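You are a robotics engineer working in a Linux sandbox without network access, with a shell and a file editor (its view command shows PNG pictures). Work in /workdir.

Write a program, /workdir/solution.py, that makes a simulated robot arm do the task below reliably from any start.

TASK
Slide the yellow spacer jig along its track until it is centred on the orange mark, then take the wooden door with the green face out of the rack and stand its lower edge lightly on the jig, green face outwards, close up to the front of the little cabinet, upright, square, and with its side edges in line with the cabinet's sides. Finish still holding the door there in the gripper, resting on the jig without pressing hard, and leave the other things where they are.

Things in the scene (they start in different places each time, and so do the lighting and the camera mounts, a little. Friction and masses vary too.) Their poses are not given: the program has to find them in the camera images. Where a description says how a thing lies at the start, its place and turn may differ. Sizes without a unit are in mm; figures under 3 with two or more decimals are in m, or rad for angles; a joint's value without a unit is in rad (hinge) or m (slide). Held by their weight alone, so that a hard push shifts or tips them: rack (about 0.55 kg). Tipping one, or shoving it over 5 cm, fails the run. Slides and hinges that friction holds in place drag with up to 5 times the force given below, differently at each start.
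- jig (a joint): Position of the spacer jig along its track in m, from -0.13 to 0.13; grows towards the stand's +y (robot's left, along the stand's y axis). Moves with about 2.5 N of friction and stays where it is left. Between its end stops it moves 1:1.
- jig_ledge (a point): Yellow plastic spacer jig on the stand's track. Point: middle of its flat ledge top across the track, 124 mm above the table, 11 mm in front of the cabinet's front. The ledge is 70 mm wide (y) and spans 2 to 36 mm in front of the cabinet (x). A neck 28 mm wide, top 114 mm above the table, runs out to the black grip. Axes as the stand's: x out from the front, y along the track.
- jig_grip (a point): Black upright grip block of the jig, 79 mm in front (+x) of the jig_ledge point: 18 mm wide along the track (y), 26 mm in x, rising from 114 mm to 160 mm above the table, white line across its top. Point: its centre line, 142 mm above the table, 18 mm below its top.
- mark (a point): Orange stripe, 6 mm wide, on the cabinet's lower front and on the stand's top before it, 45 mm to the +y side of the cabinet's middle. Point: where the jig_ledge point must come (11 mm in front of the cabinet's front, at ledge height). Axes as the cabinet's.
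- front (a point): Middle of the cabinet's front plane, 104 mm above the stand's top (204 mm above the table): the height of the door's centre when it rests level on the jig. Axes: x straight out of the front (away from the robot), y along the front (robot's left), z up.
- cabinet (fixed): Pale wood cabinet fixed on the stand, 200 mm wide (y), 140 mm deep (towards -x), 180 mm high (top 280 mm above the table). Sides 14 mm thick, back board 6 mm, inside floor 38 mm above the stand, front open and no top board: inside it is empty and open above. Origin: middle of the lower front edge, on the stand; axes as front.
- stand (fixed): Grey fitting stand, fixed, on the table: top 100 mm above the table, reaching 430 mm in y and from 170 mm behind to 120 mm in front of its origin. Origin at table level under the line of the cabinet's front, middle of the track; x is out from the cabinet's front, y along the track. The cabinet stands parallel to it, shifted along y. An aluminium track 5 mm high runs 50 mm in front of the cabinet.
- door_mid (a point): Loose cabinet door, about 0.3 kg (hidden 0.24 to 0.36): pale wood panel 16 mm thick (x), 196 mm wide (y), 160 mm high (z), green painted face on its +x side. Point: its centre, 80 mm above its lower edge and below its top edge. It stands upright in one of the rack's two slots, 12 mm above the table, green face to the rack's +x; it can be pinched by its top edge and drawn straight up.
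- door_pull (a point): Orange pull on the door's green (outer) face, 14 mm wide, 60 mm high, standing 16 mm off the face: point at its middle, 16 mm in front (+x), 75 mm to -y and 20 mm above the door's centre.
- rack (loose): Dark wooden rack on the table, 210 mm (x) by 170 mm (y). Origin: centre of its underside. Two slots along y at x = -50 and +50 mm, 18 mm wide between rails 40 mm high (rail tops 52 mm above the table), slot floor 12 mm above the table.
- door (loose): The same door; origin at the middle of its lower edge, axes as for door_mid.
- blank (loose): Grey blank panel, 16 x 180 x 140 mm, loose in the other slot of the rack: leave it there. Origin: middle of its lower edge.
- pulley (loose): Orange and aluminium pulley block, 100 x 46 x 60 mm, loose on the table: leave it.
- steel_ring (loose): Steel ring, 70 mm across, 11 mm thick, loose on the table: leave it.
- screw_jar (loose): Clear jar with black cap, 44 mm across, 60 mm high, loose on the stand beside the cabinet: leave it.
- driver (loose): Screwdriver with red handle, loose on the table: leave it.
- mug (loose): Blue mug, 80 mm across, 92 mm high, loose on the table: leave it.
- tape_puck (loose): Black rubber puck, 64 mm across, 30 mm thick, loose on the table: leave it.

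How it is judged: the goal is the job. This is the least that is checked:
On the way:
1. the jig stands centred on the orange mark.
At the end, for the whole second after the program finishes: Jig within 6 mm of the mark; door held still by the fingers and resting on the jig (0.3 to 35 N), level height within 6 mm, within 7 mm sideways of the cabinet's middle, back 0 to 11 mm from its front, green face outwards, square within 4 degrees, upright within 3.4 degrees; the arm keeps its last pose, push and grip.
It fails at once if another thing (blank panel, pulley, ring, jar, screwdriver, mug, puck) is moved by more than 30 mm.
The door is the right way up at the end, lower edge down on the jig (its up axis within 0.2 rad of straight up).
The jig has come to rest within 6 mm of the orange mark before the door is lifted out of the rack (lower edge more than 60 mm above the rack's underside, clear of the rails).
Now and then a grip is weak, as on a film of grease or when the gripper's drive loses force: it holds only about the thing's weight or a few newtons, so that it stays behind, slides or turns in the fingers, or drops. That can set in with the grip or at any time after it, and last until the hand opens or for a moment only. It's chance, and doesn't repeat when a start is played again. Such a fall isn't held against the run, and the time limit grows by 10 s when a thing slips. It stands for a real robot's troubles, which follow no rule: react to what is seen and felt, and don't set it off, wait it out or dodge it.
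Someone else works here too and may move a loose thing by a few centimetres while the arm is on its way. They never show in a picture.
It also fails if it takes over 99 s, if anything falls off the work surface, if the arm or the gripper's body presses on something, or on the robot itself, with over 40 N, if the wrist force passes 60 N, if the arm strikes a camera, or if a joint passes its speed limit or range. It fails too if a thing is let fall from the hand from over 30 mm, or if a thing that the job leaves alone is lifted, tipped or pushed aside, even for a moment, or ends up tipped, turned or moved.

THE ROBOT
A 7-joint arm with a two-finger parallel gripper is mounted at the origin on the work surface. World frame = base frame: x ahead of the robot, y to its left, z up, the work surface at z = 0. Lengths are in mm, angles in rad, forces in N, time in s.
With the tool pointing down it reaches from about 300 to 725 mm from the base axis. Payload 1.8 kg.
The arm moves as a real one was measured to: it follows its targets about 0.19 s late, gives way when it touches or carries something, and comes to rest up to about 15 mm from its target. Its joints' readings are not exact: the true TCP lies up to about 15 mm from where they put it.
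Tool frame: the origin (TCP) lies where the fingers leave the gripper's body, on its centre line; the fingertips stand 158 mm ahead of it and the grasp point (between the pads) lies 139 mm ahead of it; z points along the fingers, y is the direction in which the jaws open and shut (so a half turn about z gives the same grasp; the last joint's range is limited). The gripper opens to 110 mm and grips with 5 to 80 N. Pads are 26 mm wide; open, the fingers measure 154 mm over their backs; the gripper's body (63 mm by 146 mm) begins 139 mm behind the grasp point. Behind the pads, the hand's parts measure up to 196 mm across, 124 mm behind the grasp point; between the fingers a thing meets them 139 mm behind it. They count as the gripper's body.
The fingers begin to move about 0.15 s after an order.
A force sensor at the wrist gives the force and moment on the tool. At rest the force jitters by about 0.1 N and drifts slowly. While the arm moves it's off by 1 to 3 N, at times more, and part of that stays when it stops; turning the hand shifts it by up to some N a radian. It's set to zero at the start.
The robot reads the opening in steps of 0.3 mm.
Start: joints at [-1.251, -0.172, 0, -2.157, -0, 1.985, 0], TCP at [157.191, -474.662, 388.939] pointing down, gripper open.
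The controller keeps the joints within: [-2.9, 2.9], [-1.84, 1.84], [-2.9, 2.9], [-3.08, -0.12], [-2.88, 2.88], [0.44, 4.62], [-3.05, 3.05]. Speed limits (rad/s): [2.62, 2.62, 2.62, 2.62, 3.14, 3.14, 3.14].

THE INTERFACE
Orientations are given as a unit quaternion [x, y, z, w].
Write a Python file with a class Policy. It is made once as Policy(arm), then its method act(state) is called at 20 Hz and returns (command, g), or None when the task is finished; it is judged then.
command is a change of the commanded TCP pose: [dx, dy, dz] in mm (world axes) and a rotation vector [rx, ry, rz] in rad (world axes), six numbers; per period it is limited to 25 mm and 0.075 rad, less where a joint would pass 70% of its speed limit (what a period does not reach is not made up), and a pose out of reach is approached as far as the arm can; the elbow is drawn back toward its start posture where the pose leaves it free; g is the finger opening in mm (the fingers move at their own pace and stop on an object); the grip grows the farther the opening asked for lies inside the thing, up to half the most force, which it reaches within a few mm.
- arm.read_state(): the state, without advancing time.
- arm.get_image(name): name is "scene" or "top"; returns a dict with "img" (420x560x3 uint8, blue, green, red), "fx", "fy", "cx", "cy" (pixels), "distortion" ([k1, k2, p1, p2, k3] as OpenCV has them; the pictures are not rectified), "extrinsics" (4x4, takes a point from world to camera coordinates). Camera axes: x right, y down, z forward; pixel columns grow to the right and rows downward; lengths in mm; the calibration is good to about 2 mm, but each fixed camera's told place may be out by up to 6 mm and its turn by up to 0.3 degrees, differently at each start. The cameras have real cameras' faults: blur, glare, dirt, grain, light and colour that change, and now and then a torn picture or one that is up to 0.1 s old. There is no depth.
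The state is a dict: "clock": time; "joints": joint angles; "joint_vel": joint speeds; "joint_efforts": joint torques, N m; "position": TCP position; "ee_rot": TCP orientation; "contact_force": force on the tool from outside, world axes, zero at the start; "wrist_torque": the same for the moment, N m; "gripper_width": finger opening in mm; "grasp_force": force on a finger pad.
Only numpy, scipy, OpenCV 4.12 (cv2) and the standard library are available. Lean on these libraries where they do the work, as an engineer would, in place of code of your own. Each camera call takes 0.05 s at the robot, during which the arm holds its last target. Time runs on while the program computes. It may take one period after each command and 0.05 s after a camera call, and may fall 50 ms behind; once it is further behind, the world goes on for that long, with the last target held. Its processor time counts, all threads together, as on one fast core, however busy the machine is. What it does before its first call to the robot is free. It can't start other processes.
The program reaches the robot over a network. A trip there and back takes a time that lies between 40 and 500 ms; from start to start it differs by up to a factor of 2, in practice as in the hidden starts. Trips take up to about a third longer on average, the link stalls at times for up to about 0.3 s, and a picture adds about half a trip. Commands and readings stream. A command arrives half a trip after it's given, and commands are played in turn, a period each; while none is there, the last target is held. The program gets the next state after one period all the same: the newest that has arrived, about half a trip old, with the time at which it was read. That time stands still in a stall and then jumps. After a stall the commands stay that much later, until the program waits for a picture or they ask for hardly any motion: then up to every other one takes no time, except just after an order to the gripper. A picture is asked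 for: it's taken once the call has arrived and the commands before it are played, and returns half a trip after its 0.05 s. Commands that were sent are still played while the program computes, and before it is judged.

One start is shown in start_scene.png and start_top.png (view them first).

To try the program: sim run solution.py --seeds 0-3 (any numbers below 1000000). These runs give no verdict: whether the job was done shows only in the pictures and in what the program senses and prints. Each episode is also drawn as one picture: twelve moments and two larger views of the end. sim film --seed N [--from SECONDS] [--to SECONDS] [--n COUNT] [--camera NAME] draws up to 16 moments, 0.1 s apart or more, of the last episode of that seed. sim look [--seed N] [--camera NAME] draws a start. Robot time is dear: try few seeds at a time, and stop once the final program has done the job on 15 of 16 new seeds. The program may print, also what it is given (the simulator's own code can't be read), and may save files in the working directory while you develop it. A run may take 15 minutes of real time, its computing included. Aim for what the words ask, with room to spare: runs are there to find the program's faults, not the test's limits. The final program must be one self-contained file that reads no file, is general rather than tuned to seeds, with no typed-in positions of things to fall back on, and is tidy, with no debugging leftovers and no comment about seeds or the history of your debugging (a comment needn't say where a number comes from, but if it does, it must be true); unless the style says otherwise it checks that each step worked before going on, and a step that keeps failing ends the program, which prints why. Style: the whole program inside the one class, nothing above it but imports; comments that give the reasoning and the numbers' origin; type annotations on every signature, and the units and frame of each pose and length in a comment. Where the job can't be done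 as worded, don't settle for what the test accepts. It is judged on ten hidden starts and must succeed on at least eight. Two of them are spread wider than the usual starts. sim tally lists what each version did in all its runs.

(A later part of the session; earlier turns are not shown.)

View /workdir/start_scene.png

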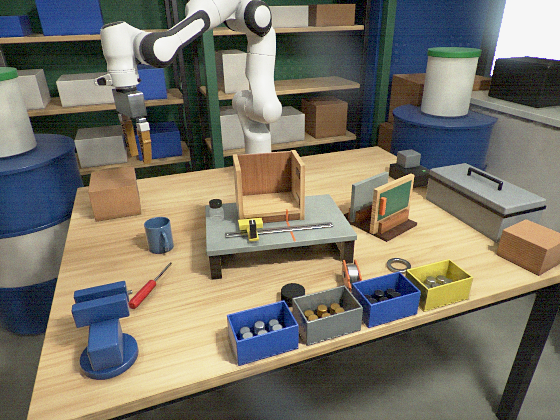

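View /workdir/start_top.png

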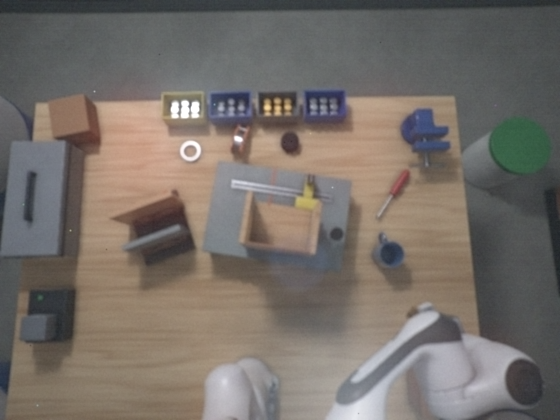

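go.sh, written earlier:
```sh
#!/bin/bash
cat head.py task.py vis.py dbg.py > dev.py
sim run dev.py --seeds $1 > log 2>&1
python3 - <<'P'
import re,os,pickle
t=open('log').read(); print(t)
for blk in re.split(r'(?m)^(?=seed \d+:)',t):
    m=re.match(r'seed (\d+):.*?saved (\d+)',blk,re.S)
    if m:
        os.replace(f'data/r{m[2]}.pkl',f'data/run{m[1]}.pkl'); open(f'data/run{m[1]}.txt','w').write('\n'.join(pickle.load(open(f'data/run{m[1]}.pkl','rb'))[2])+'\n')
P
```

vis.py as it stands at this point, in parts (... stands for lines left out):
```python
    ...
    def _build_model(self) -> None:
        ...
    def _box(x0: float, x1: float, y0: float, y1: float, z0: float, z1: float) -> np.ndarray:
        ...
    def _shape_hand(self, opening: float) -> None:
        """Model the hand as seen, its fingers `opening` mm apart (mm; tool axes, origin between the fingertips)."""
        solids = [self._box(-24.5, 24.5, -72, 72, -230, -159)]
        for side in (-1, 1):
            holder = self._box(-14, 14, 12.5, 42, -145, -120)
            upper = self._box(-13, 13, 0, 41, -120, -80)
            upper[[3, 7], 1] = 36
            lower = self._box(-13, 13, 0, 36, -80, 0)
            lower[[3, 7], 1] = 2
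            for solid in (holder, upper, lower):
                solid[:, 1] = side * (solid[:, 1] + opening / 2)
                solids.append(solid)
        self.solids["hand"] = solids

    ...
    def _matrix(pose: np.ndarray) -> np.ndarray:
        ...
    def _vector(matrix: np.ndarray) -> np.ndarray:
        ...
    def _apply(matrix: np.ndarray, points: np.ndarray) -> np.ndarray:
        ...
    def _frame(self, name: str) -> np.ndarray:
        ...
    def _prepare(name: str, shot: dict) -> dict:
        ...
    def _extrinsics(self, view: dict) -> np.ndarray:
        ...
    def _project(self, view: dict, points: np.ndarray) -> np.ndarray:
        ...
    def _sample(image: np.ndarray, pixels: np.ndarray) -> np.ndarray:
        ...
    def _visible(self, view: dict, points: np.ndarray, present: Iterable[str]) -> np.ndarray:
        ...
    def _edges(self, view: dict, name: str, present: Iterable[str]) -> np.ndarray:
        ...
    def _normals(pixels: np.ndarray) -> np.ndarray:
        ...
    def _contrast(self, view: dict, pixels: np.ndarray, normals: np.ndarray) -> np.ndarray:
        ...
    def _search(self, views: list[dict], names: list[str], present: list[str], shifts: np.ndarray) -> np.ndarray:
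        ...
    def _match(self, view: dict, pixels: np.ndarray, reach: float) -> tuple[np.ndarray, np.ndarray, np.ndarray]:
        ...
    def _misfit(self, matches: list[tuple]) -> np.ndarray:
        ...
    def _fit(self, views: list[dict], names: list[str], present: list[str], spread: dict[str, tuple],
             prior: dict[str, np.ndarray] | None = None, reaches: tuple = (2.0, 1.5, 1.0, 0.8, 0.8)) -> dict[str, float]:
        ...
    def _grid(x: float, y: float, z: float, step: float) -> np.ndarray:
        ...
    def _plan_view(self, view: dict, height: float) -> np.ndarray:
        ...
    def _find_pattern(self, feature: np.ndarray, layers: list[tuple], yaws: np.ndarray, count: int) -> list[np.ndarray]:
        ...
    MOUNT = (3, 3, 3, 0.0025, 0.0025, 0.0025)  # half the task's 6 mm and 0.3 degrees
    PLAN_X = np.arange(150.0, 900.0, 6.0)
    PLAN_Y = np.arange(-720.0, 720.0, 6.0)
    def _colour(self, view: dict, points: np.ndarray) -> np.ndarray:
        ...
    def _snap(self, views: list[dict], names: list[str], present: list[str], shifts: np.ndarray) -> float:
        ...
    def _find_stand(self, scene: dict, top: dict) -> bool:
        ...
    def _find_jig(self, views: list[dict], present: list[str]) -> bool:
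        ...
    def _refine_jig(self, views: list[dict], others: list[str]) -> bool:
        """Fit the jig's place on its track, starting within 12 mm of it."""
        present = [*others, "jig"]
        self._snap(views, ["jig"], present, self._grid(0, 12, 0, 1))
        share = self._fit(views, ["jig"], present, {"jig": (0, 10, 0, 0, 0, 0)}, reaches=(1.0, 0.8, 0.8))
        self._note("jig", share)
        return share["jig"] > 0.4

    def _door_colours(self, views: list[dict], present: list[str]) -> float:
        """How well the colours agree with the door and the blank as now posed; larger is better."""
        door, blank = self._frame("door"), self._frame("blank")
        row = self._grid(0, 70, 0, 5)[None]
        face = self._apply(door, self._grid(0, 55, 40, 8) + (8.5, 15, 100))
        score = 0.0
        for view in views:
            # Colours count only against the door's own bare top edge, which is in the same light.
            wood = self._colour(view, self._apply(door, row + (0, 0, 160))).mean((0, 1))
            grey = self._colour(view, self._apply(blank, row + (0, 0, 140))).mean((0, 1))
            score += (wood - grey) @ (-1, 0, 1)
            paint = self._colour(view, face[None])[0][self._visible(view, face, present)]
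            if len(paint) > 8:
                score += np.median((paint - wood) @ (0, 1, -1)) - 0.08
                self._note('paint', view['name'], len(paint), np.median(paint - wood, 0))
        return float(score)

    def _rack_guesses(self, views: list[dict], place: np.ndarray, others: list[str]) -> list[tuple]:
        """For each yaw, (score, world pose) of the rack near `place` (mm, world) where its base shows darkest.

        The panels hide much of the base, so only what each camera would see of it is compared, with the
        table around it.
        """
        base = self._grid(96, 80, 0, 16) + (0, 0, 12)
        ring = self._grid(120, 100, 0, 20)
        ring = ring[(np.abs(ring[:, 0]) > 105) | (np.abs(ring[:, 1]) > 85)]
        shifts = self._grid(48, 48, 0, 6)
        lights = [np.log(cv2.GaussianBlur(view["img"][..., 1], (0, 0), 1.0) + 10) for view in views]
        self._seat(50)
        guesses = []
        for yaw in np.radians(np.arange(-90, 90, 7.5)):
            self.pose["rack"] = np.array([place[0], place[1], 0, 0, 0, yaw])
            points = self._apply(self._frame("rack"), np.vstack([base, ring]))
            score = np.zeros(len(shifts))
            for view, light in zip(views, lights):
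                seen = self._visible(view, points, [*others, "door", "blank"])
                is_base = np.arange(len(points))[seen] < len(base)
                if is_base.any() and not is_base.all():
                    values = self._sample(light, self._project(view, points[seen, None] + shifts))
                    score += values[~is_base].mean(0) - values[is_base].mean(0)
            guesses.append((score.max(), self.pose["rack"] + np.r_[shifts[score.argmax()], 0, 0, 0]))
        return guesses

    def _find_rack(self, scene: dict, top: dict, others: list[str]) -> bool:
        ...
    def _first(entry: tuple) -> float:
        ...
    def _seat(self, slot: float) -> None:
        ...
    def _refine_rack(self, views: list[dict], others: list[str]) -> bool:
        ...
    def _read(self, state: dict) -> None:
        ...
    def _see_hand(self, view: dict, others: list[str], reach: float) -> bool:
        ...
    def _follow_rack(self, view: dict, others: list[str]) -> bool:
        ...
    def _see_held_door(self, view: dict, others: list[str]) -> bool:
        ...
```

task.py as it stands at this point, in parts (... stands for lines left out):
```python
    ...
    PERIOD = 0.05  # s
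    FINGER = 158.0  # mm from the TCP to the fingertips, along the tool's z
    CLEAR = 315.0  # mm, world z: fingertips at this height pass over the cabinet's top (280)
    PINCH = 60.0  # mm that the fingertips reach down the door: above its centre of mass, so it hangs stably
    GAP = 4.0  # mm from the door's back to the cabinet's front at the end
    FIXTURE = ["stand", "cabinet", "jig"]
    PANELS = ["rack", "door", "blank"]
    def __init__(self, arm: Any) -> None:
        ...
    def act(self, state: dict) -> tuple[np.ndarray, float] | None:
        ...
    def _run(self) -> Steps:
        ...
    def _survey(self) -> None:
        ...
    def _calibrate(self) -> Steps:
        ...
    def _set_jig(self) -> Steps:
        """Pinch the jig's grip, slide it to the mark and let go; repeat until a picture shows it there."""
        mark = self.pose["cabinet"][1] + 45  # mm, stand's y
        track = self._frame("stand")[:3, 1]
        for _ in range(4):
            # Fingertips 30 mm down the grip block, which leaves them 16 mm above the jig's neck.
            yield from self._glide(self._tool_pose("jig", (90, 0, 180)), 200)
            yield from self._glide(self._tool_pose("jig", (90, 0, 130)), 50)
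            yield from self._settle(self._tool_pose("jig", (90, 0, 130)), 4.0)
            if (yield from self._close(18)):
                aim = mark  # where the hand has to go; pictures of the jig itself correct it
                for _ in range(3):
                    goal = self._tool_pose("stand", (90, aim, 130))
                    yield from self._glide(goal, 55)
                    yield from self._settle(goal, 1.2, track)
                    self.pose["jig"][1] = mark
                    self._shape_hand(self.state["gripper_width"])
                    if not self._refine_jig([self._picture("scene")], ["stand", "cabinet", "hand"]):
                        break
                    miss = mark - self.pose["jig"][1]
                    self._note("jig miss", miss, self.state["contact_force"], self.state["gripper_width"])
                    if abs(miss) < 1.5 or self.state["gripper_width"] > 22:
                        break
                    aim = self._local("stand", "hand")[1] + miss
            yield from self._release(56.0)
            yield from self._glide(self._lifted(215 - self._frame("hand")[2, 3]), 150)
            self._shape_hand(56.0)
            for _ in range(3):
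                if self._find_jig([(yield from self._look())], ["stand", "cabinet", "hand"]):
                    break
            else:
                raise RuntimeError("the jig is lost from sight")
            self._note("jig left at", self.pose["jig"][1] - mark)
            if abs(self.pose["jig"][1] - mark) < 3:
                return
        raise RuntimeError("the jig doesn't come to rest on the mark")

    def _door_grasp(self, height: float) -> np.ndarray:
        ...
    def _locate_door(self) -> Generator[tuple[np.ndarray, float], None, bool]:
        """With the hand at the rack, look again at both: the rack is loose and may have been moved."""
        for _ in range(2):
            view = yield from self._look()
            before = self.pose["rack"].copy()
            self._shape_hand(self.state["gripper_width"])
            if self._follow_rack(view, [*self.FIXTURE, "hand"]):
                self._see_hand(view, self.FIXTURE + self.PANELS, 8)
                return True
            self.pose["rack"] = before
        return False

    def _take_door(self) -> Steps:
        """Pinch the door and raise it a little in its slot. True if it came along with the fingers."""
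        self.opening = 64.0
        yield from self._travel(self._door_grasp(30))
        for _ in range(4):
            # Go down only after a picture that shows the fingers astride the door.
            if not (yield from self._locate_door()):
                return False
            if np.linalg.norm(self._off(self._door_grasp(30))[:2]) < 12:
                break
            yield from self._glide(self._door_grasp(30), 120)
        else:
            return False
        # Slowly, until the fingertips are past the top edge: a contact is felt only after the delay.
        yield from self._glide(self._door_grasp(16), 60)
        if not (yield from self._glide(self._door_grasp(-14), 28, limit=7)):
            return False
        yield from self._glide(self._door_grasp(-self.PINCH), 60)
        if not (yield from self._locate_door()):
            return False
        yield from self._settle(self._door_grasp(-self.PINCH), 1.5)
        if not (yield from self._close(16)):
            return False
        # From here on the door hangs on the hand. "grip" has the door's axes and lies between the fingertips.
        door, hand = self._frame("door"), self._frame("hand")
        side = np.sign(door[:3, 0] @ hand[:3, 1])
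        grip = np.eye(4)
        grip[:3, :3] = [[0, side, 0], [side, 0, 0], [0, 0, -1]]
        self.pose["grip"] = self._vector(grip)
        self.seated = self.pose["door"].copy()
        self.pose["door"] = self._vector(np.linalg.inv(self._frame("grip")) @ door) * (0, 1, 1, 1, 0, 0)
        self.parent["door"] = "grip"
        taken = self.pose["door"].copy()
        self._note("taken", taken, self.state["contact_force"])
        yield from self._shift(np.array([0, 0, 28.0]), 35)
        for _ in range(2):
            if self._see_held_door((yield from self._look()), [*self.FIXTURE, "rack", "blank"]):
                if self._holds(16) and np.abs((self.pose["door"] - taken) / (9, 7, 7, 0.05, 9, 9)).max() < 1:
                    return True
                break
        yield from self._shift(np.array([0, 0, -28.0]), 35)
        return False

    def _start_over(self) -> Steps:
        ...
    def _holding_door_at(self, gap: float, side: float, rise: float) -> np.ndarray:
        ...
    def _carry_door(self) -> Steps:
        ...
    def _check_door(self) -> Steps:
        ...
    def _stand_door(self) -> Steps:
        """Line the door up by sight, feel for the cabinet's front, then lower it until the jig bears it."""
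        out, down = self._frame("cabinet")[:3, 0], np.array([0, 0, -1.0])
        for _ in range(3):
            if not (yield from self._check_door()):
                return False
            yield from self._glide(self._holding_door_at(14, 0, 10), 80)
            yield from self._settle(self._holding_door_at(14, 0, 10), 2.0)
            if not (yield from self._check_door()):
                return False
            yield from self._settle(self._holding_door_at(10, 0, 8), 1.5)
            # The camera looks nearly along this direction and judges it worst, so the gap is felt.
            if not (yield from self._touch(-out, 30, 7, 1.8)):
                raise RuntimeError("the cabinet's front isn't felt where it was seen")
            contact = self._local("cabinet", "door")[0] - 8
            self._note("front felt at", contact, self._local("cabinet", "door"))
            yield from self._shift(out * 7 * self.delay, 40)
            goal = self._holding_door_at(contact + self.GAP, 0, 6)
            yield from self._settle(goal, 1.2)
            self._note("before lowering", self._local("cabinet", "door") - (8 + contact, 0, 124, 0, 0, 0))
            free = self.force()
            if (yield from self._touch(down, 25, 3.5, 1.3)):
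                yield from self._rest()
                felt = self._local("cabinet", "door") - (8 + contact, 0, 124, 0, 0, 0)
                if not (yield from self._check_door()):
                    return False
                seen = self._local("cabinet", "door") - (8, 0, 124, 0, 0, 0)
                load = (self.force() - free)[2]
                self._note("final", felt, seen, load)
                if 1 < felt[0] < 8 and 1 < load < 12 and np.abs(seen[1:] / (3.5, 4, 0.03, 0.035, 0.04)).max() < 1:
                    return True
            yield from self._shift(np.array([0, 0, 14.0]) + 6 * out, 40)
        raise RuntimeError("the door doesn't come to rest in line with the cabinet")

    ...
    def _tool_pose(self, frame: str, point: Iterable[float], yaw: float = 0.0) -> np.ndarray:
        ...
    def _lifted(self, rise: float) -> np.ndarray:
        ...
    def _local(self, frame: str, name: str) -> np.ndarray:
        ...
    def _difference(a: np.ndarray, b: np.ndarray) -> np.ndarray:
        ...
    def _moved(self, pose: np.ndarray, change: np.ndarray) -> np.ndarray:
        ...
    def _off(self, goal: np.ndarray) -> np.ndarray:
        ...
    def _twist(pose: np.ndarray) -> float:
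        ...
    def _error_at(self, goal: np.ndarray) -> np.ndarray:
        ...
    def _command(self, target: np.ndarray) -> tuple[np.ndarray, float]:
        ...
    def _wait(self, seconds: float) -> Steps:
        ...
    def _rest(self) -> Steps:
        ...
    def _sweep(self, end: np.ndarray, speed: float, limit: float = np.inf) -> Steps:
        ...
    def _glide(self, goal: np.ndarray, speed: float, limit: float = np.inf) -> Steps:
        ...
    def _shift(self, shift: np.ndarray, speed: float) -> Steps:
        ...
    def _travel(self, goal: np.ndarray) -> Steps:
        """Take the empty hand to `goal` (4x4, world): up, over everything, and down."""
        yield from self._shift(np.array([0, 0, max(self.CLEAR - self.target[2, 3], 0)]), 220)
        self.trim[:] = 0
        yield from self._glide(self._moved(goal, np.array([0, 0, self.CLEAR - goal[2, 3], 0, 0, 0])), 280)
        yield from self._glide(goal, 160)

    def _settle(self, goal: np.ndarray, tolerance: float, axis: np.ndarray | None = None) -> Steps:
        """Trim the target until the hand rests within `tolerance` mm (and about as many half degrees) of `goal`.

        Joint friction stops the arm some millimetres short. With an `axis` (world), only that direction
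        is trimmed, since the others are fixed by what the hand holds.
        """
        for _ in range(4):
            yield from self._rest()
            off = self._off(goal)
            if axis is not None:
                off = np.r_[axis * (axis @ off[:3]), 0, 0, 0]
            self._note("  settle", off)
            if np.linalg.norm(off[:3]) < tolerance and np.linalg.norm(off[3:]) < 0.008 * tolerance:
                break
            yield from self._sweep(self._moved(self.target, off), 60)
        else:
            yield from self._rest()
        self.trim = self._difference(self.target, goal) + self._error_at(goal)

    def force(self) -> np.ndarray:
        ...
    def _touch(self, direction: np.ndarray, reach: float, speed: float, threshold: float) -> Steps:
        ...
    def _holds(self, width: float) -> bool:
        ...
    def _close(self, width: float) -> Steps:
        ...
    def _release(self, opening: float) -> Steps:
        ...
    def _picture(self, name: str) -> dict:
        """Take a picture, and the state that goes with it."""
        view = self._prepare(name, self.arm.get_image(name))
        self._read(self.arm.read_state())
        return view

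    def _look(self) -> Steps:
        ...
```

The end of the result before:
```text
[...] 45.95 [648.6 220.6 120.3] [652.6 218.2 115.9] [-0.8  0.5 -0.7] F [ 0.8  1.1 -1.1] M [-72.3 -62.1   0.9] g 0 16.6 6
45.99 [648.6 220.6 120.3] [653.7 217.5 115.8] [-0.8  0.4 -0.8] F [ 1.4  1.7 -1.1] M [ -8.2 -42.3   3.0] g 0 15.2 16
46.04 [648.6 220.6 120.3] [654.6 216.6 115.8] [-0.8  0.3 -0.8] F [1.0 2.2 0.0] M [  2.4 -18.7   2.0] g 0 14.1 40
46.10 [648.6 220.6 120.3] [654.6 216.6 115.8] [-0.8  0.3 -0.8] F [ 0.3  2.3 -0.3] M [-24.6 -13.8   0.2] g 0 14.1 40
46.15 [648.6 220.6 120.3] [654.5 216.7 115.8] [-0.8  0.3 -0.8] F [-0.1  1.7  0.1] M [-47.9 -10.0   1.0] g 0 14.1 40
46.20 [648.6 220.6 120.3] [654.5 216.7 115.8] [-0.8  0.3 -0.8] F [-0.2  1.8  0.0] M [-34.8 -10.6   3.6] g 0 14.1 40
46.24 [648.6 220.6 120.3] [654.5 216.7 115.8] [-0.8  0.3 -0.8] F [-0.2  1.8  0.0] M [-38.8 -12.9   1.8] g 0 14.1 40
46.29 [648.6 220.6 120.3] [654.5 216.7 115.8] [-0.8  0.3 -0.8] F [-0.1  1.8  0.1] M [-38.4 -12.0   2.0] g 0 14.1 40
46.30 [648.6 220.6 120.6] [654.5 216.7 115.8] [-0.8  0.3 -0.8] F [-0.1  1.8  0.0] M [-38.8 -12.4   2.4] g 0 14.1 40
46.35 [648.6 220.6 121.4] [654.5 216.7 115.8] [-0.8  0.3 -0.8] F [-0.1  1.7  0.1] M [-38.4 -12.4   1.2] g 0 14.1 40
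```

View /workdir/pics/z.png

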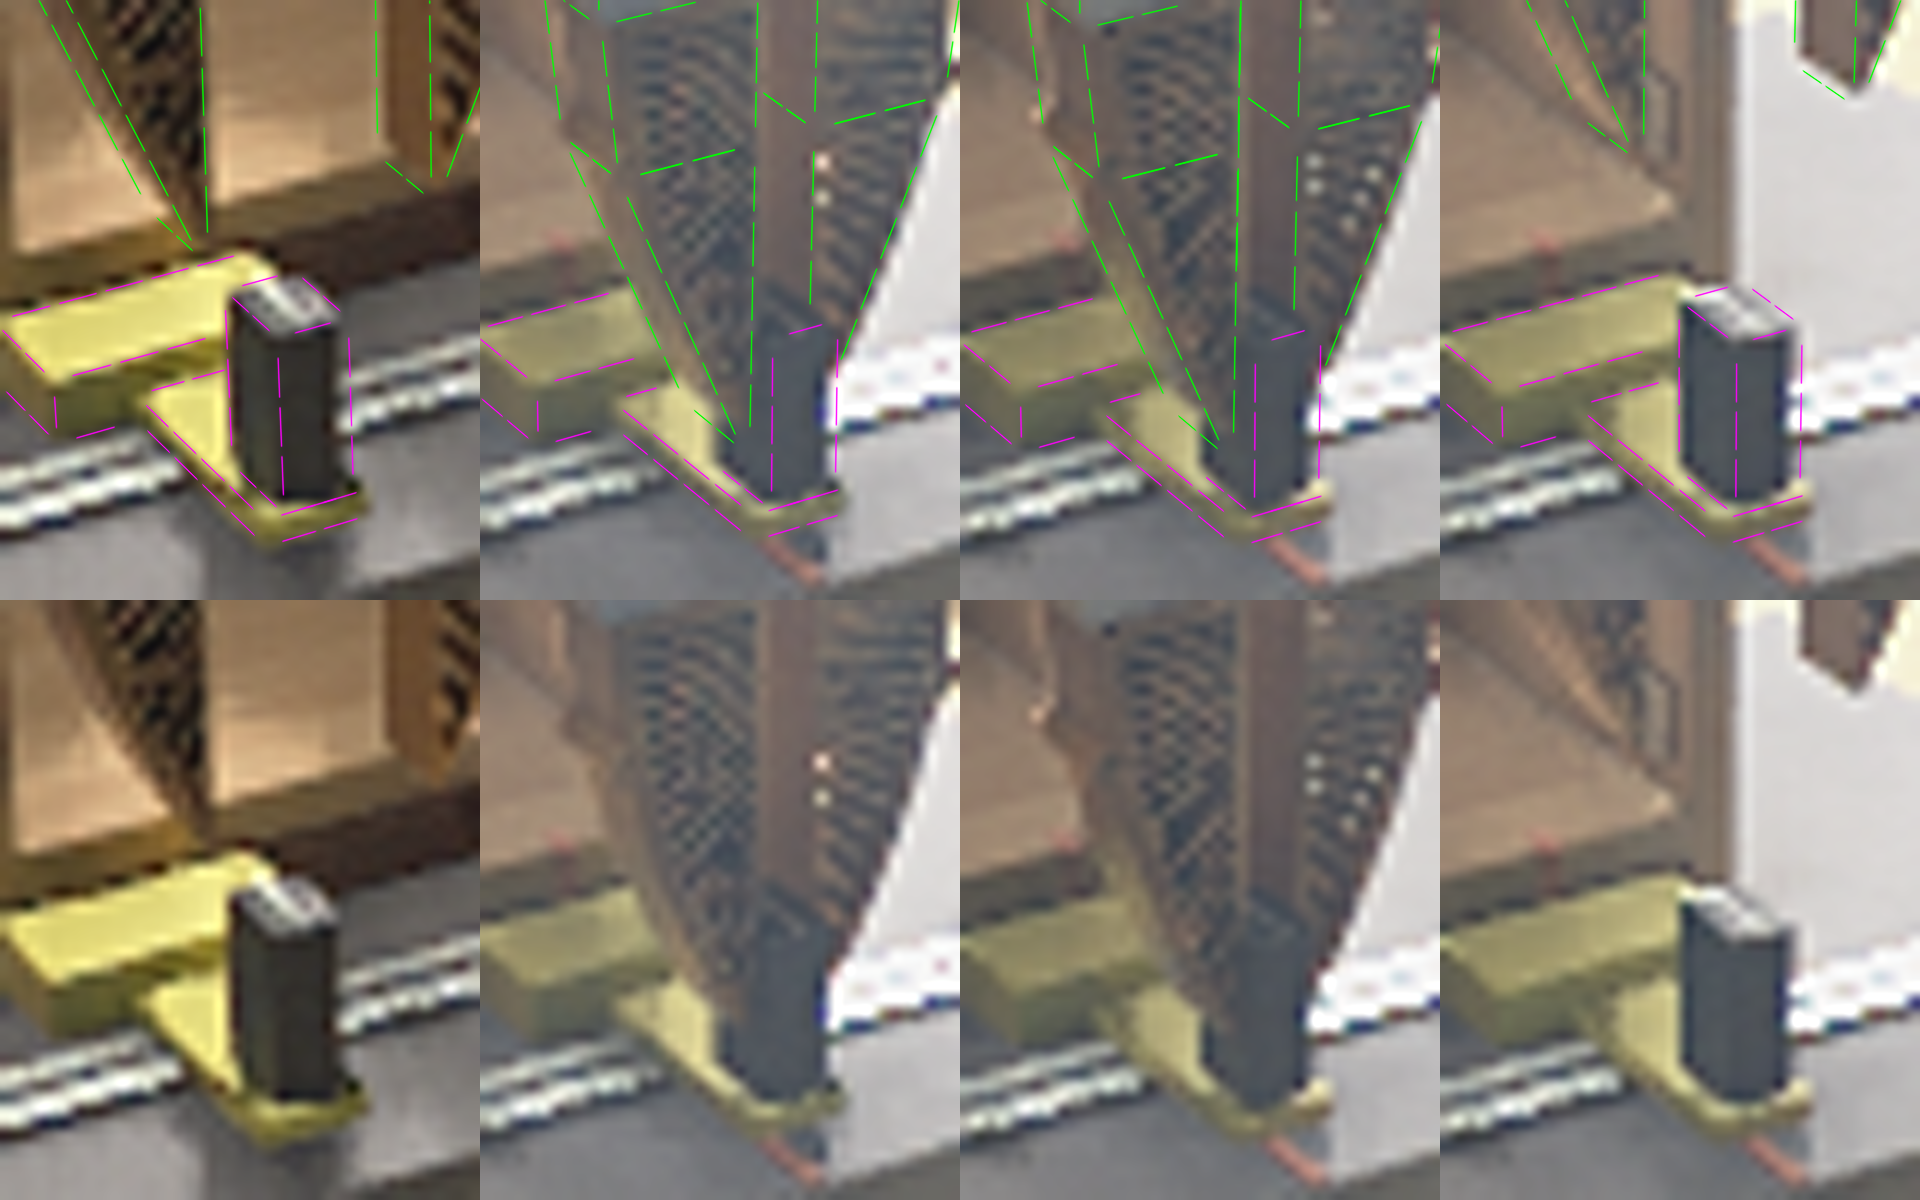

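```bash
cd /workdir; python3 - <<'E'
s=open('vis.py').read()
s=s.replace("-72, 72, -230, -159)","-72, 72, -229, -158)").replace("12.5, 42, -145, -120)","12.5, 42, -144, -119)").replace("0, 41, -120, -80)","0, 41, -119, -79)").replace("0, 36, -80, 0)","0, 36, -79, 0)")
a=s.index("    def _door_colours"); b=s.index("    def _rack_guesses")
s=s[:a]+'''    def _door_colours(self, views: list[dict], present: list[str]) -> float:
        """How well the colours agree with the door and the blank as now posed; larger is better."""
        door, blank = self._frame("door"), self._frame("blank")
        row = self._grid(0, 70, 0, 5)[None]
        face = self._apply(door, self._grid(0, 55, 40, 8) + (8.5, 15, 98))
        score = 0.0
        for view in views:
            # The light's colour varies, so only like surfaces are compared: the two panels' top edges
            # (wood is redder than grey), and the paint with the bare margin above it (greener than wood).
            wood = self._colour(view, self._apply(door, row + (0, 0, 160))).mean((0, 1))
            grey = self._colour(view, self._apply(blank, row + (0, 0, 140))).mean((0, 1))
            score += (wood - grey) @ (-1, 0, 1)
            margin = self._colour(view, self._apply(door, row + (8.5, 0, 153))).mean((0, 1))
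            paint = self._colour(view, face[None])[0][self._visible(view, face, present)]
            if len(paint) > 8:
                score += np.median((paint - margin) @ (0, 1, -1)) - 0.08
        return float(score)

'''+s[b:]
open('vis.py','w').write(s)
s=open('task.py').read()
a=s.index("                aim = mark  #"); b=s.index("            yield from self._release(56.0)")
s=s[:a]+'''                yield from self._glide(self._tool_pose("stand", (90, mark, 130)), 60)
                # Friction leaves the soft arm about a centimetre short; pictures of the jig say how much.
                for _ in range(5):
                    view = yield from self._look()
                    self.pose["jig"][1] = self._local("stand", "hand")[1]
                    if not self._holds(18) or not self._refine_jig([view], ["stand", "cabinet", "hand"]):
                        break
                    miss = mark - self.pose["jig"][1]
                    self._note("jig miss", miss, "hand-jig", self._local("jig", "hand")[:3], self.force(), self.state["grasp_force"])
                    if abs(miss) < 1.5:
                        break
                    yield from self._shift(miss * track, 30)
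'''+s[b:]
s=s.replace("            self._shape_hand(56.0)\n","").replace("            self._shape_hand(self.state[\"gripper_width\"])\n","")
s=s.replace('''        self._read(self.arm.read_state())
''','''        self._read(self.arm.read_state())
        self._shape_hand(self.state["gripper_width"])
''')
s=s.replace('''            yield from self._settle(self._tool_pose("jig", (90, 0, 130)), 4.0)''','''            yield from self._settle(self._tool_pose("jig", (90, 0, 130)), 5.0)''')
s=s.replace("self._door_grasp(-self.PINCH), 1.5)","self._door_grasp(-self.PINCH), 2.2)")
s=s.replace("GAP = 4.0","GAP = 5.0")
s=s.replace('''            contact = self._local("cabinet", "door")[0] - 8
''','''            back = self._apply(self._frame("door"), self.solids["door"][0][:4])
            contact = self._apply(np.linalg.inv(self._frame("cabinet")), back)[:, 0].min()
''')
s=s.replace("            yield from self._settle(self._holding_door_at(10, 0, 8), 1.5)\n","")
s=s.replace("yield from self._settle(goal, 1.2)","yield from self._settle(goal, 2.0)")
s=s.replace('''tolerance: float, axis: np.ndarray | None = None)''','tolerance: float)').replace('''            if axis is not None:
                off = np.r_[axis * (axis @ off[:3]), 0, 0, 0]
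''','').replace('''        Joint friction stops the arm some millimetres short. With an `axis` (world), only that direction
        is trimmed, since the others are fixed by what the hand holds.
''','''        Joint friction stops the arm some millimetres short.
''')
open('task.py','w').write(s)
s=open('vis.py').read().replace('        self._shape_hand(self.state["gripper_width"])\n','');open('vis.py','w').write(s)
E
python3 off.py "range(12)" 2 | grep -E "^(col)" | sed 's/\(\.[0-9][0-9]\)[0-9]*/\1/g'; ./go.sh 2,4,5,8; for s in 2 4 5 8; do echo == $s; grep -v -E "rack try|jig \{" data/run$s.txt; done
```

```text
colours [0.83, -0.47, -0.33, 0.65]
colours [-0.31, 0.74, 0.44, -0.07]
colours [-0.16, 0.72, 0.43, -0.2]
colours [0.82, -0.34, -0.31, 0.32]
colours [1.01, -0.47, -0.4, 0.74]
colours [-0.39, 0.6, 0.22, -0.26]
colours [-0.24, 0.8, 0.47, -0.25]
colours [1.37, -0.35, -0.39, 0.75]
colours [1.33, -0.75, -0.73, 0.74]
colours [-0.68, 0.81, 0.36, -0.52]
colours [-0.39, 0.72, 0.37, -0.26]
colours [-0.34, 1.03, 0.58, -0.16]
seed 2: ran (68.93 s, 1.01 s of it while the program computed)
  peaks (forces smoothed over 0.04 s; joint_speed as a share of its limit): {'wrist_N': 8.38, 'joint_speed': 0.36}
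  printed:
    Done at 67.4 s.
    saved 92374
seed 4: ran (62.78 s, 1.07 s of it while the program computed)
  peaks (forces smoothed over 0.04 s; joint_speed as a share of its limit): {'wrist_N': 7.01, 'joint_speed': 0.48}
  printed:
    Done at 61.3 s.
    saved 49074
seed 5: ran (69.65 s, 1.05 s of it while the program computed)
  peaks (forces smoothed over 0.04 s; joint_speed as a share of its limit): {'wrist_N': 9.62, 'joint_speed': 0.33}
  printed:
    Done at 68.1 s.
    saved 61000
seed 8: stopped at 109.01 s: out of time (109.01 s, 2.33 s of it while the program computed)
  peaks (forces smoothed over 0.04 s; joint_speed as a share of its limit): {'wrist_N': 10.25, 'joint_speed': 0.25}
  printed:
    saved 41812
seed 2 drawn, picture: /workdir/pics/film_19_2.png
seed 4 drawn, picture: /workdir/pics/film_19_4.png
seed 5 drawn, picture: /workdir/pics/film_19_5.png
seed 8 drawn, picture: /workdir/pics/film_19_8.png
4 run

== 2
1.1 stand {'stand': 0.95, 'cabinet': 0.85}
1.1 colours [-0.16, 0.72, 0.43, -0.2]
1.1 rack {'rack': 0.73, 'door': 0.74, 'blank': 0.74}
1.1 survey 0.66 stand [ 433.635 -200.718    0.       0.       0.      -0.149] cabinet [ 0.    15.286  0.     0.     0.     0.   ] jig [  0.    -83.347   0.      0.      0.      0.   ] rack [588.838 315.967   0.      0.      0.      0.053] door [50.034  7.211 12.     0.    -0.001 -0.001] blank [-49.891  -2.117  12.      0.      0.007  -0.   ]
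9.5 touched -3.52
12.7 hand {'hand': 0.71} [-6.861  6.299 -3.517  0.001  0.    -0.   ]
14.9   settle [ 3.502  1.115 -0.029  0.008 -0.021  0.012]
16.4 closed 16.05 39.99 [-0.402  0.493 -0.181]
20.5 jig miss 13.79 hand-jig [ 86.742  -0.064 129.691] [-3.257 -4.211  2.007] 40.03
22.6 jig miss -0.11 hand-jig [ 86.699   0.266 129.689] [-2.977 -3.944  2.301] 40.02
25.9 jig left at 1.17
32.6 follow {'rack': 0.9, 'door': 0.94, 'blank': 0.74} [-0.389  0.19   0.     0.     0.     0.001]
32.6 hand {'hand': 0.8} [-5.504 10.614 -3.517 -0.     0.001  0.   ]
36.6 follow {'rack': 0.86, 'door': 0.89, 'blank': 0.66} [-0.099  0.103  0.     0.     0.     0.001]
36.6 hand {'hand': 0.78} [-5.882 10.959 -3.517 -0.     0.001  0.   ]
37.4   settle [ 1.293  3.532  1.053  0.013 -0.008  0.014]
38.7   settle [-1.817 -0.51   0.234  0.     0.001  0.   ]
40.1 closed 14.14 39.97 [-0.935  0.612 -0.186]
40.1 taken [ -0.     -0.986 -99.842  -0.001   0.      0.   ] [-0.827  0.575 -0.146]
42.5 held {'door': 0.93, 'hand': 0.82} [ -0.031  -3.307 -98.803  -0.008   0.003   0.001] [-6.313 11.603 -3.539  0.     0.001  0.001]
49.4 held {'door': 0.72, 'hand': 0.73} [  0.021  -0.466 -97.866  -0.004   0.002  -0.   ] [-5.766  6.681 -3.386  0.002  0.001 -0.001]
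49.4 door in cabinet frame [18.341  1.579 61.005  0.01   0.021 -0.018]
51.3   settle [ 3.359 -1.335  7.416 -0.006 -0.029  0.015]
52.5   settle [-0.941  3.718 -0.034  0.009 -0.006 -0.002]
53.6   settle [ 0.18  -0.099  0.621 -0.    -0.002 -0.001]
55.0 held {'door': 0.9, 'hand': 0.72} [  0.015   1.533 -97.881   0.      0.003   0.   ] [-6.062  4.834 -3.233  0.001  0.    -0.   ]
55.0 door in cabinet frame [12.851  0.414  9.494  0.004  0.002  0.001]
58.1 front felt at 0.66 [ 10.233   0.444 134.475   0.005  -0.009  -0.002]
59.0   settle [ 4.011 -0.603 -4.547 -0.001  0.016  0.001]
60.2   settle [ 3.694 -2.747 -1.861 -0.002  0.01  -0.004]
61.4   settle [ 3.08  -2.424  2.324 -0.004  0.002 -0.004]
62.5   settle [ 0.118 -0.887  1.669 -0.003  0.003 -0.004]
62.5 before lowering [ 5.025  1.221  4.338  0.004 -0.003  0.004]
67.4 held {'door': 0.78, 'hand': 0.73} [  0.017   1.06  -98.128   0.003   0.002  -0.   ] [-6.614  5.267 -3.113  0.001  0.    -0.   ]
67.4 door in cabinet frame [3.957 1.553 0.861 0.008 0.003 0.003]
67.4 final [3.695 1.455 0.991 0.005 0.004 0.003] [3.957 1.553 0.861 0.008 0.003 0.003] 2.08
== 4
0.8 stand {'stand': 0.87, 'cabinet': 0.8}
0.8 colours [1.01, -0.47, -0.4, 0.74]
0.8 rack {'rack': 0.6, 'door': 0.75, 'blank': 0.79}
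0.8 survey 0.57 stand [ 513.135 -143.969    0.       0.       0.      -0.155] cabinet [ 0.    -8.756  0.     0.     0.     0.   ] jig [  0.    -47.553   0.      0.      0.      0.   ] rack [589.575 260.235   0.      0.      0.      0.518] door [-50.021  -6.813  12.      0.      0.002   0.   ] blank [50.01   3.994 12.     0.    -0.003  0.   ]
10.8 touched -3.93
14.0 hand {'hand': 0.84} [-11.956   5.895  -3.927   0.001  -0.      0.   ]
16.1   settle [ 3.238  1.814  0.189  0.012 -0.019  0.012]
17.5 closed 16.05 40.0 [0.134 0.143 0.811]
20.2 jig miss 8.34 hand-jig [ 87.02   -0.9   129.511] [-2.196 -2.833  2.73 ] 40.08
21.8 jig miss -0.43 hand-jig [ 86.982  -0.998 129.507] [-2.617 -2.69   2.7  ] 40.07
24.7 jig left at 0.44
29.3 follow {'rack': 0.67, 'door': 0.81, 'blank': 0.92} [-0.386  0.837  0.     0.     0.     0.001]
29.3 hand {'hand': 0.75} [-9.474 12.147 -3.927 -0.001  0.001  0.001]
32.9 follow {'rack': 0.7, 'door': 0.76, 'blank': 0.9} [ 0.077  0.003  0.     0.     0.    -0.002]
32.9 hand {'hand': 0.79} [-9.727 11.994 -3.927 -0.001  0.     0.   ]
33.6   settle [ 2.631  2.676  1.079  0.008 -0.015  0.001]
34.7   settle [-2.147 -0.12   0.325  0.003  0.    -0.001]
36.1 closed 14.14 40.0 [-0.255 -0.166  0.57 ]
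36.1 taken [ -0.      1.904 -99.551   0.005   0.     -0.   ] [-0.238 -0.125  0.676]
38.3 held {'door': 0.74, 'hand': 0.8} [ -0.012  -0.535 -99.868  -0.022   0.002   0.   ] [-8.966 11.32  -4.065 -0.     0.002  0.001]
43.9 held {'door': 0.97, 'hand': 0.73} [ -0.032   3.904 -98.224  -0.007   0.002   0.   ] [-9.879  7.378 -4.167  0.002  0.001  0.   ]
43.9 door in cabinet frame [28.483 -4.61  59.32   0.     0.011 -0.012]
45.8   settle [-0.145 -2.084  8.195 -0.013 -0.027  0.006]
47.2   settle [-0.04  -1.88  -0.076 -0.006  0.001  0.005]
48.3 held {'door': 0.81, 'hand': 0.73} [ -0.004   4.281 -98.923   0.      0.002   0.   ] [-10.796   6.383  -4.024   0.001   0.001   0.001]
48.3 door in cabinet frame [12.861  2.045  9.557  0.014  0.    -0.005]
51.4 front felt at -0.88 [  9.546   2.211 134.145   0.013  -0.01   -0.008]
52.2   settle [ 3.361 -1.492 -4.108 -0.01   0.017  0.008]
53.0   settle [ 3.412 -1.56  -3.821 -0.     0.014 -0.002]
54.1   settle [ 2.641 -0.641  3.087  0.     0.002 -0.005]
55.0   settle [ 1.691  0.527  1.911  0.002  0.    -0.006]
55.9 before lowering [ 4.742 -1.12   6.088 -0.002  0.001  0.006]
61.3 held {'door': 0.98, 'hand': 0.69} [  0.025   3.3   -97.725  -0.009   0.002  -0.   ] [-9.563  6.003 -4.103  0.001  0.001  0.   ]
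61.3 door in cabinet frame [ 3.028 -2.688  1.479 -0.01   0.01   0.005]
61.3 final [ 2.696 -1.116  0.364 -0.001  0.011  0.005] [ 3.028 -2.688  1.479 -0.01   0.01   0.005] 2.25
== 5
1.0 stand {'stand': 0.94, 'cabinet': 0.8}
1.0 colours [-0.39, 0.6, 0.22, -0.26]
1.0 rack {'rack': 0.65, 'door': 0.88, 'blank': 0.76}
1.0 survey 0.65 stand [ 572.071 -116.057    0.       0.       0.      -0.079] cabinet [ 0.    -7.512  0.     0.     0.     0.   ] jig [  0.    -96.336   0.      0.      0.      0.   ] rack [582.523 267.538   0.      0.      0.     -0.022] door [49.99   7.9   12.     0.    -0.006  0.   ] blank [-49.912   5.165  12.      0.      0.003  -0.   ]
10.2 touched -4.19
13.4 hand {'hand': 0.81} [-10.433   4.413  -4.19    0.001   0.001   0.   ]
15.6   settle [ 2.946  0.91   0.364  0.011 -0.018  0.013]
17.0 closed 16.05 40.0 [-0.761 -0.513 -0.333]
20.7 jig miss 23.95 hand-jig [ 87.47   -1.352 129.37 ] [-3.437 -9.085  2.161] 40.02
22.9 jig miss -0.64 hand-jig [ 87.485  -1.294 129.353] [-3.436 -8.648  2.115] 40.03
26.2 jig left at 0.2
32.1 follow {'rack': 0.83, 'door': 0.88, 'blank': 0.59} [-1.173  1.126  0.     0.     0.     0.002]
32.1 hand {'hand': 0.77} [-6.499  9.765 -4.19  -0.001  0.002  0.001]
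36.2 follow {'rack': 0.83, 'door': 0.89, 'blank': 0.51} [ 0.226 -0.376  0.     0.     0.     0.004]
36.2 hand {'hand': 0.8} [-5.679  7.724 -4.19  -0.     0.001  0.001]
36.9   settle [-0.27   5.033  1.239  0.013 -0.009  0.017]
38.0   settle [-2.618 -0.566  0.753  0.001  0.     0.   ]
39.0   settle [-1.633 -1.463  2.366 -0.001 -0.001 -0.001]
40.1   settle [-0.623 -0.246 -0.009 -0.     0.    -0.   ]
41.5 closed 14.14 40.0 [ 1.239 -1.828 -0.405]
41.5 taken [ -0.     -0.453 -99.875  -0.002   0.      0.   ] [ 1.165 -1.702 -0.532]
43.7 held {'door': 0.82, 'hand': 0.8} [ -0.03   -2.849 -99.323  -0.016   0.001   0.001] [-6.356  8.636 -4.13   0.     0.001  0.001]
49.4 held {'door': 0.81, 'hand': 0.74} [ -0.048   1.54  -98.93    0.001   0.002   0.   ] [-7.75   7.118 -4.233 -0.     0.001  0.001]
49.4 door in cabinet frame [22.05  -0.294 57.789  0.006  0.03  -0.013]
51.4   settle [-1.31  -3.798  9.153 -0.018 -0.024  0.01 ]
52.9   settle [ 0.51  -0.59  -0.083 -0.002 -0.     0.001]
54.0 held {'door': 0.8, 'hand': 0.69} [ -0.06    2.501 -99.398   0.009   0.002   0.   ] [-9.429  6.792 -4.305  0.     0.001  0.001]
54.0 door in cabinet frame [11.799  1.737  9.511  0.011 -0.001  0.   ]
57.7 front felt at -3.03 [  6.858   1.674 134.145   0.011  -0.011  -0.002]
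58.5   settle [ 3.941 -0.931 -4.174 -0.009  0.019  0.002]
59.5   settle [ 4.051 -1.086 -3.296 -0.     0.016 -0.007]
60.7   settle [ 2.417  0.284  4.192  0.     0.    -0.009]
61.7   settle [ 1.866  0.45  -0.722  0.    -0.003 -0.006]
62.8 before lowering [ 2.991 -0.188  5.33   0.     0.005  0.001]
68.1 held {'door': 0.88, 'hand': 0.77} [ -0.039   2.554 -99.758   0.003   0.001   0.   ] [-9.609  5.828 -4.54   0.001  0.001  0.001]
68.1 door in cabinet frame [-1.591 -0.77  -0.787 -0.004  0.012 -0.001]
68.1 final [ 1.727  0.031 -0.187  0.001  0.013 -0.002] [-1.591 -0.77  -0.787 -0.004  0.012 -0.001] 1.8
== 8
1.1 stand {'stand': 0.81, 'cabinet': 0.84}
1.1 colours [1.33, -0.75, -0.73, 0.74]
1.1 rack {'rack': 0.7, 'door': 0.62, 'blank': 0.88}
1.1 survey 0.67 stand [527.138 -79.309   0.      0.      0.      0.002] cabinet [ 0.    15.308  0.     0.     0.     0.   ] jig [  0.    -94.632   0.      0.      0.      0.   ] rack [389.917 410.125   0.      0.      0.      0.23 ] door [-50.001   4.241  12.      0.      0.012   0.001] blank [49.988  1.564 12.     0.     0.008 -0.   ]
11.2 touched -3.75
14.7 hand {'hand': 0.79} [-6.129  4.234 -3.751  0.003  0.     0.   ]
16.8   settle [ 3.005  1.579  0.184  0.011 -0.018  0.013]
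18.3 closed 16.05 40.0 [0.743 1.068 1.323]
22.3 jig miss 17.34 hand-jig [ 87.635   0.352 129.397] [-0.099 -5.816  1.959] 40.01
24.3 jig miss -1.24 hand-jig [ 87.673   0.057 129.406] [-0.193 -5.344  2.272] 40.02
27.5 jig left at 1.41
33.4 follow {'rack': 0.79, 'door': 0.72, 'blank': 0.98} [-0.131 -0.115  0.     0.     0.    -0.001]
33.4 hand {'hand': 0.77} [-5.262 14.006 -3.751 -0.001  0.001  0.   ]
35.2 follow {'rack': 0.8, 'door': 0.71, 'blank': 0.98} [-0.012  0.024  0.     0.     0.    -0.   ]
35.2 hand {'hand': 0.77} [-5.467 14.27  -3.751 -0.     0.001  0.001]
39.0 follow {'rack': 0.81, 'door': 0.76, 'blank': 0.98} [-0.092  0.116  0.     0.     0.    -0.001]
39.0 hand {'hand': 0.82} [-5.91   9.303 -3.751 -0.     0.002  0.   ]
39.8   settle [ 0.359  3.796  0.105  0.003 -0.021  0.017]
40.9   settle [-0.65  -1.195  0.045  0.    -0.002 -0.004]
42.4 closed 14.14 39.97 [0.083 1.335 3.284]
42.4 taken [ -0.     -0.922 -99.759   0.001   0.     -0.   ] [0.02  1.175 3.215]
44.7 held {'door': 0.79, 'hand': 0.82} [  -0.009   -2.816 -116.312   -0.028    0.001    0.   ] [-6.014  9.615 -3.659 -0.     0.002  0.   ]
52.5 colours [1.21, -0.65, -0.59, 0.63]
52.5 rack {'rack': 0.76, 'door': 0.6, 'blank': 0.87}
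58.4 follow {'rack': 0.82, 'door': 0.72, 'blank': 0.98} [-0.264  0.303  0.     0.     0.    -0.002]
58.4 hand {'hand': 0.77} [-5.241 12.101 -3.659 -0.     0.002  0.   ]
62.3 follow {'rack': 0.79, 'door': 0.75, 'blank': 0.98} [-0.117  0.29   0.     0.     0.    -0.002]
62.3 hand {'hand': 0.8} [-5.825  9.995 -3.659 -0.     0.001  0.001]
63.1   settle [ 2.47   2.499  0.259  0.001 -0.021  0.008]
64.0   settle [-0.422 -1.184 -0.557 -0.001 -0.002 -0.009]
65.6 closed 15.5 12.09 [1.262 2.203 1.163]
72.2 colours [1.22, -0.64, -0.59, 0.65]
72.2 rack {'rack': 0.76, 'door': 0.59, 'blank': 0.86}
77.9 follow {'rack': 0.82, 'door': 0.73, 'blank': 0.98} [-0.656  0.342  0.     0.     0.    -0.001]
77.9 hand {'hand': 0.76} [-5.315 13.57  -3.659 -0.     0.001  0.001]
81.7 follow {'rack': 0.76, 'door': 0.77, 'blank': 0.98} [ 0.157  0.227  0.     0.     0.    -0.003]
81.7 hand {'hand': 0.82} [-5.92   9.746 -3.659 -0.     0.002  0.   ]
82.5   settle [ 1.472  3.528  0.228  0.002 -0.021  0.009]
83.5   settle [-0.477 -1.166 -0.369 -0.001 -0.002 -0.01 ]
85.0 closed 14.14 39.96 [-0.008  0.96   3.887]
85.0 taken [  -0.      -0.917 -100.121   -0.       0.      -0.   ] [0.047 1.01  3.93 ]
87.3 held {'door': 0.74, 'hand': 0.88} [  -0.01    -0.513 -102.135   -0.017    0.002   -0.   ] [-5.884  9.745 -3.636  0.     0.002 -0.   ]
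94.6 held {'door': 0.91, 'hand': 0.75} [  -0.014    6.567 -100.605    0.008    0.002    0.   ] [-7.702  7.012 -3.508 -0.     0.001  0.001]
94.6 door in cabinet frame [30.521  2.418 58.358  0.019  0.007 -0.011]
96.4   settle [-0.192 -4.011  8.584 -0.018 -0.028  0.003]
97.8   settle [ 0.624 -0.367  0.28  -0.002 -0.001 -0.005]
99.2 held {'door': 0.89, 'hand': 0.72} [  -0.02     6.917 -100.835    0.006    0.002   -0.   ] [-8.275  5.998 -3.521  0.     0.001  0.001]
99.2 door in cabinet frame [12.679  0.012  9.51   0.001 -0.001  0.004]
102.8 front felt at -3.4 [  6.521   0.288 134.16    0.001  -0.012   0.001]
103.7   settle [ 4.131 -0.223 -4.188  0.     0.018 -0.001]
104.7   settle [ 4.217 -0.598 -3.265  0.     0.016 -0.002]
105.8   settle [ 2.392 -0.113  5.284  0.    -0.    -0.003]
106.9   settle [ 1.053  0.136 -1.036  0.    -0.001 -0.003]
106.9 before lowering [ 3.844 -0.163  7.035 -0.     0.001  0.003]
```

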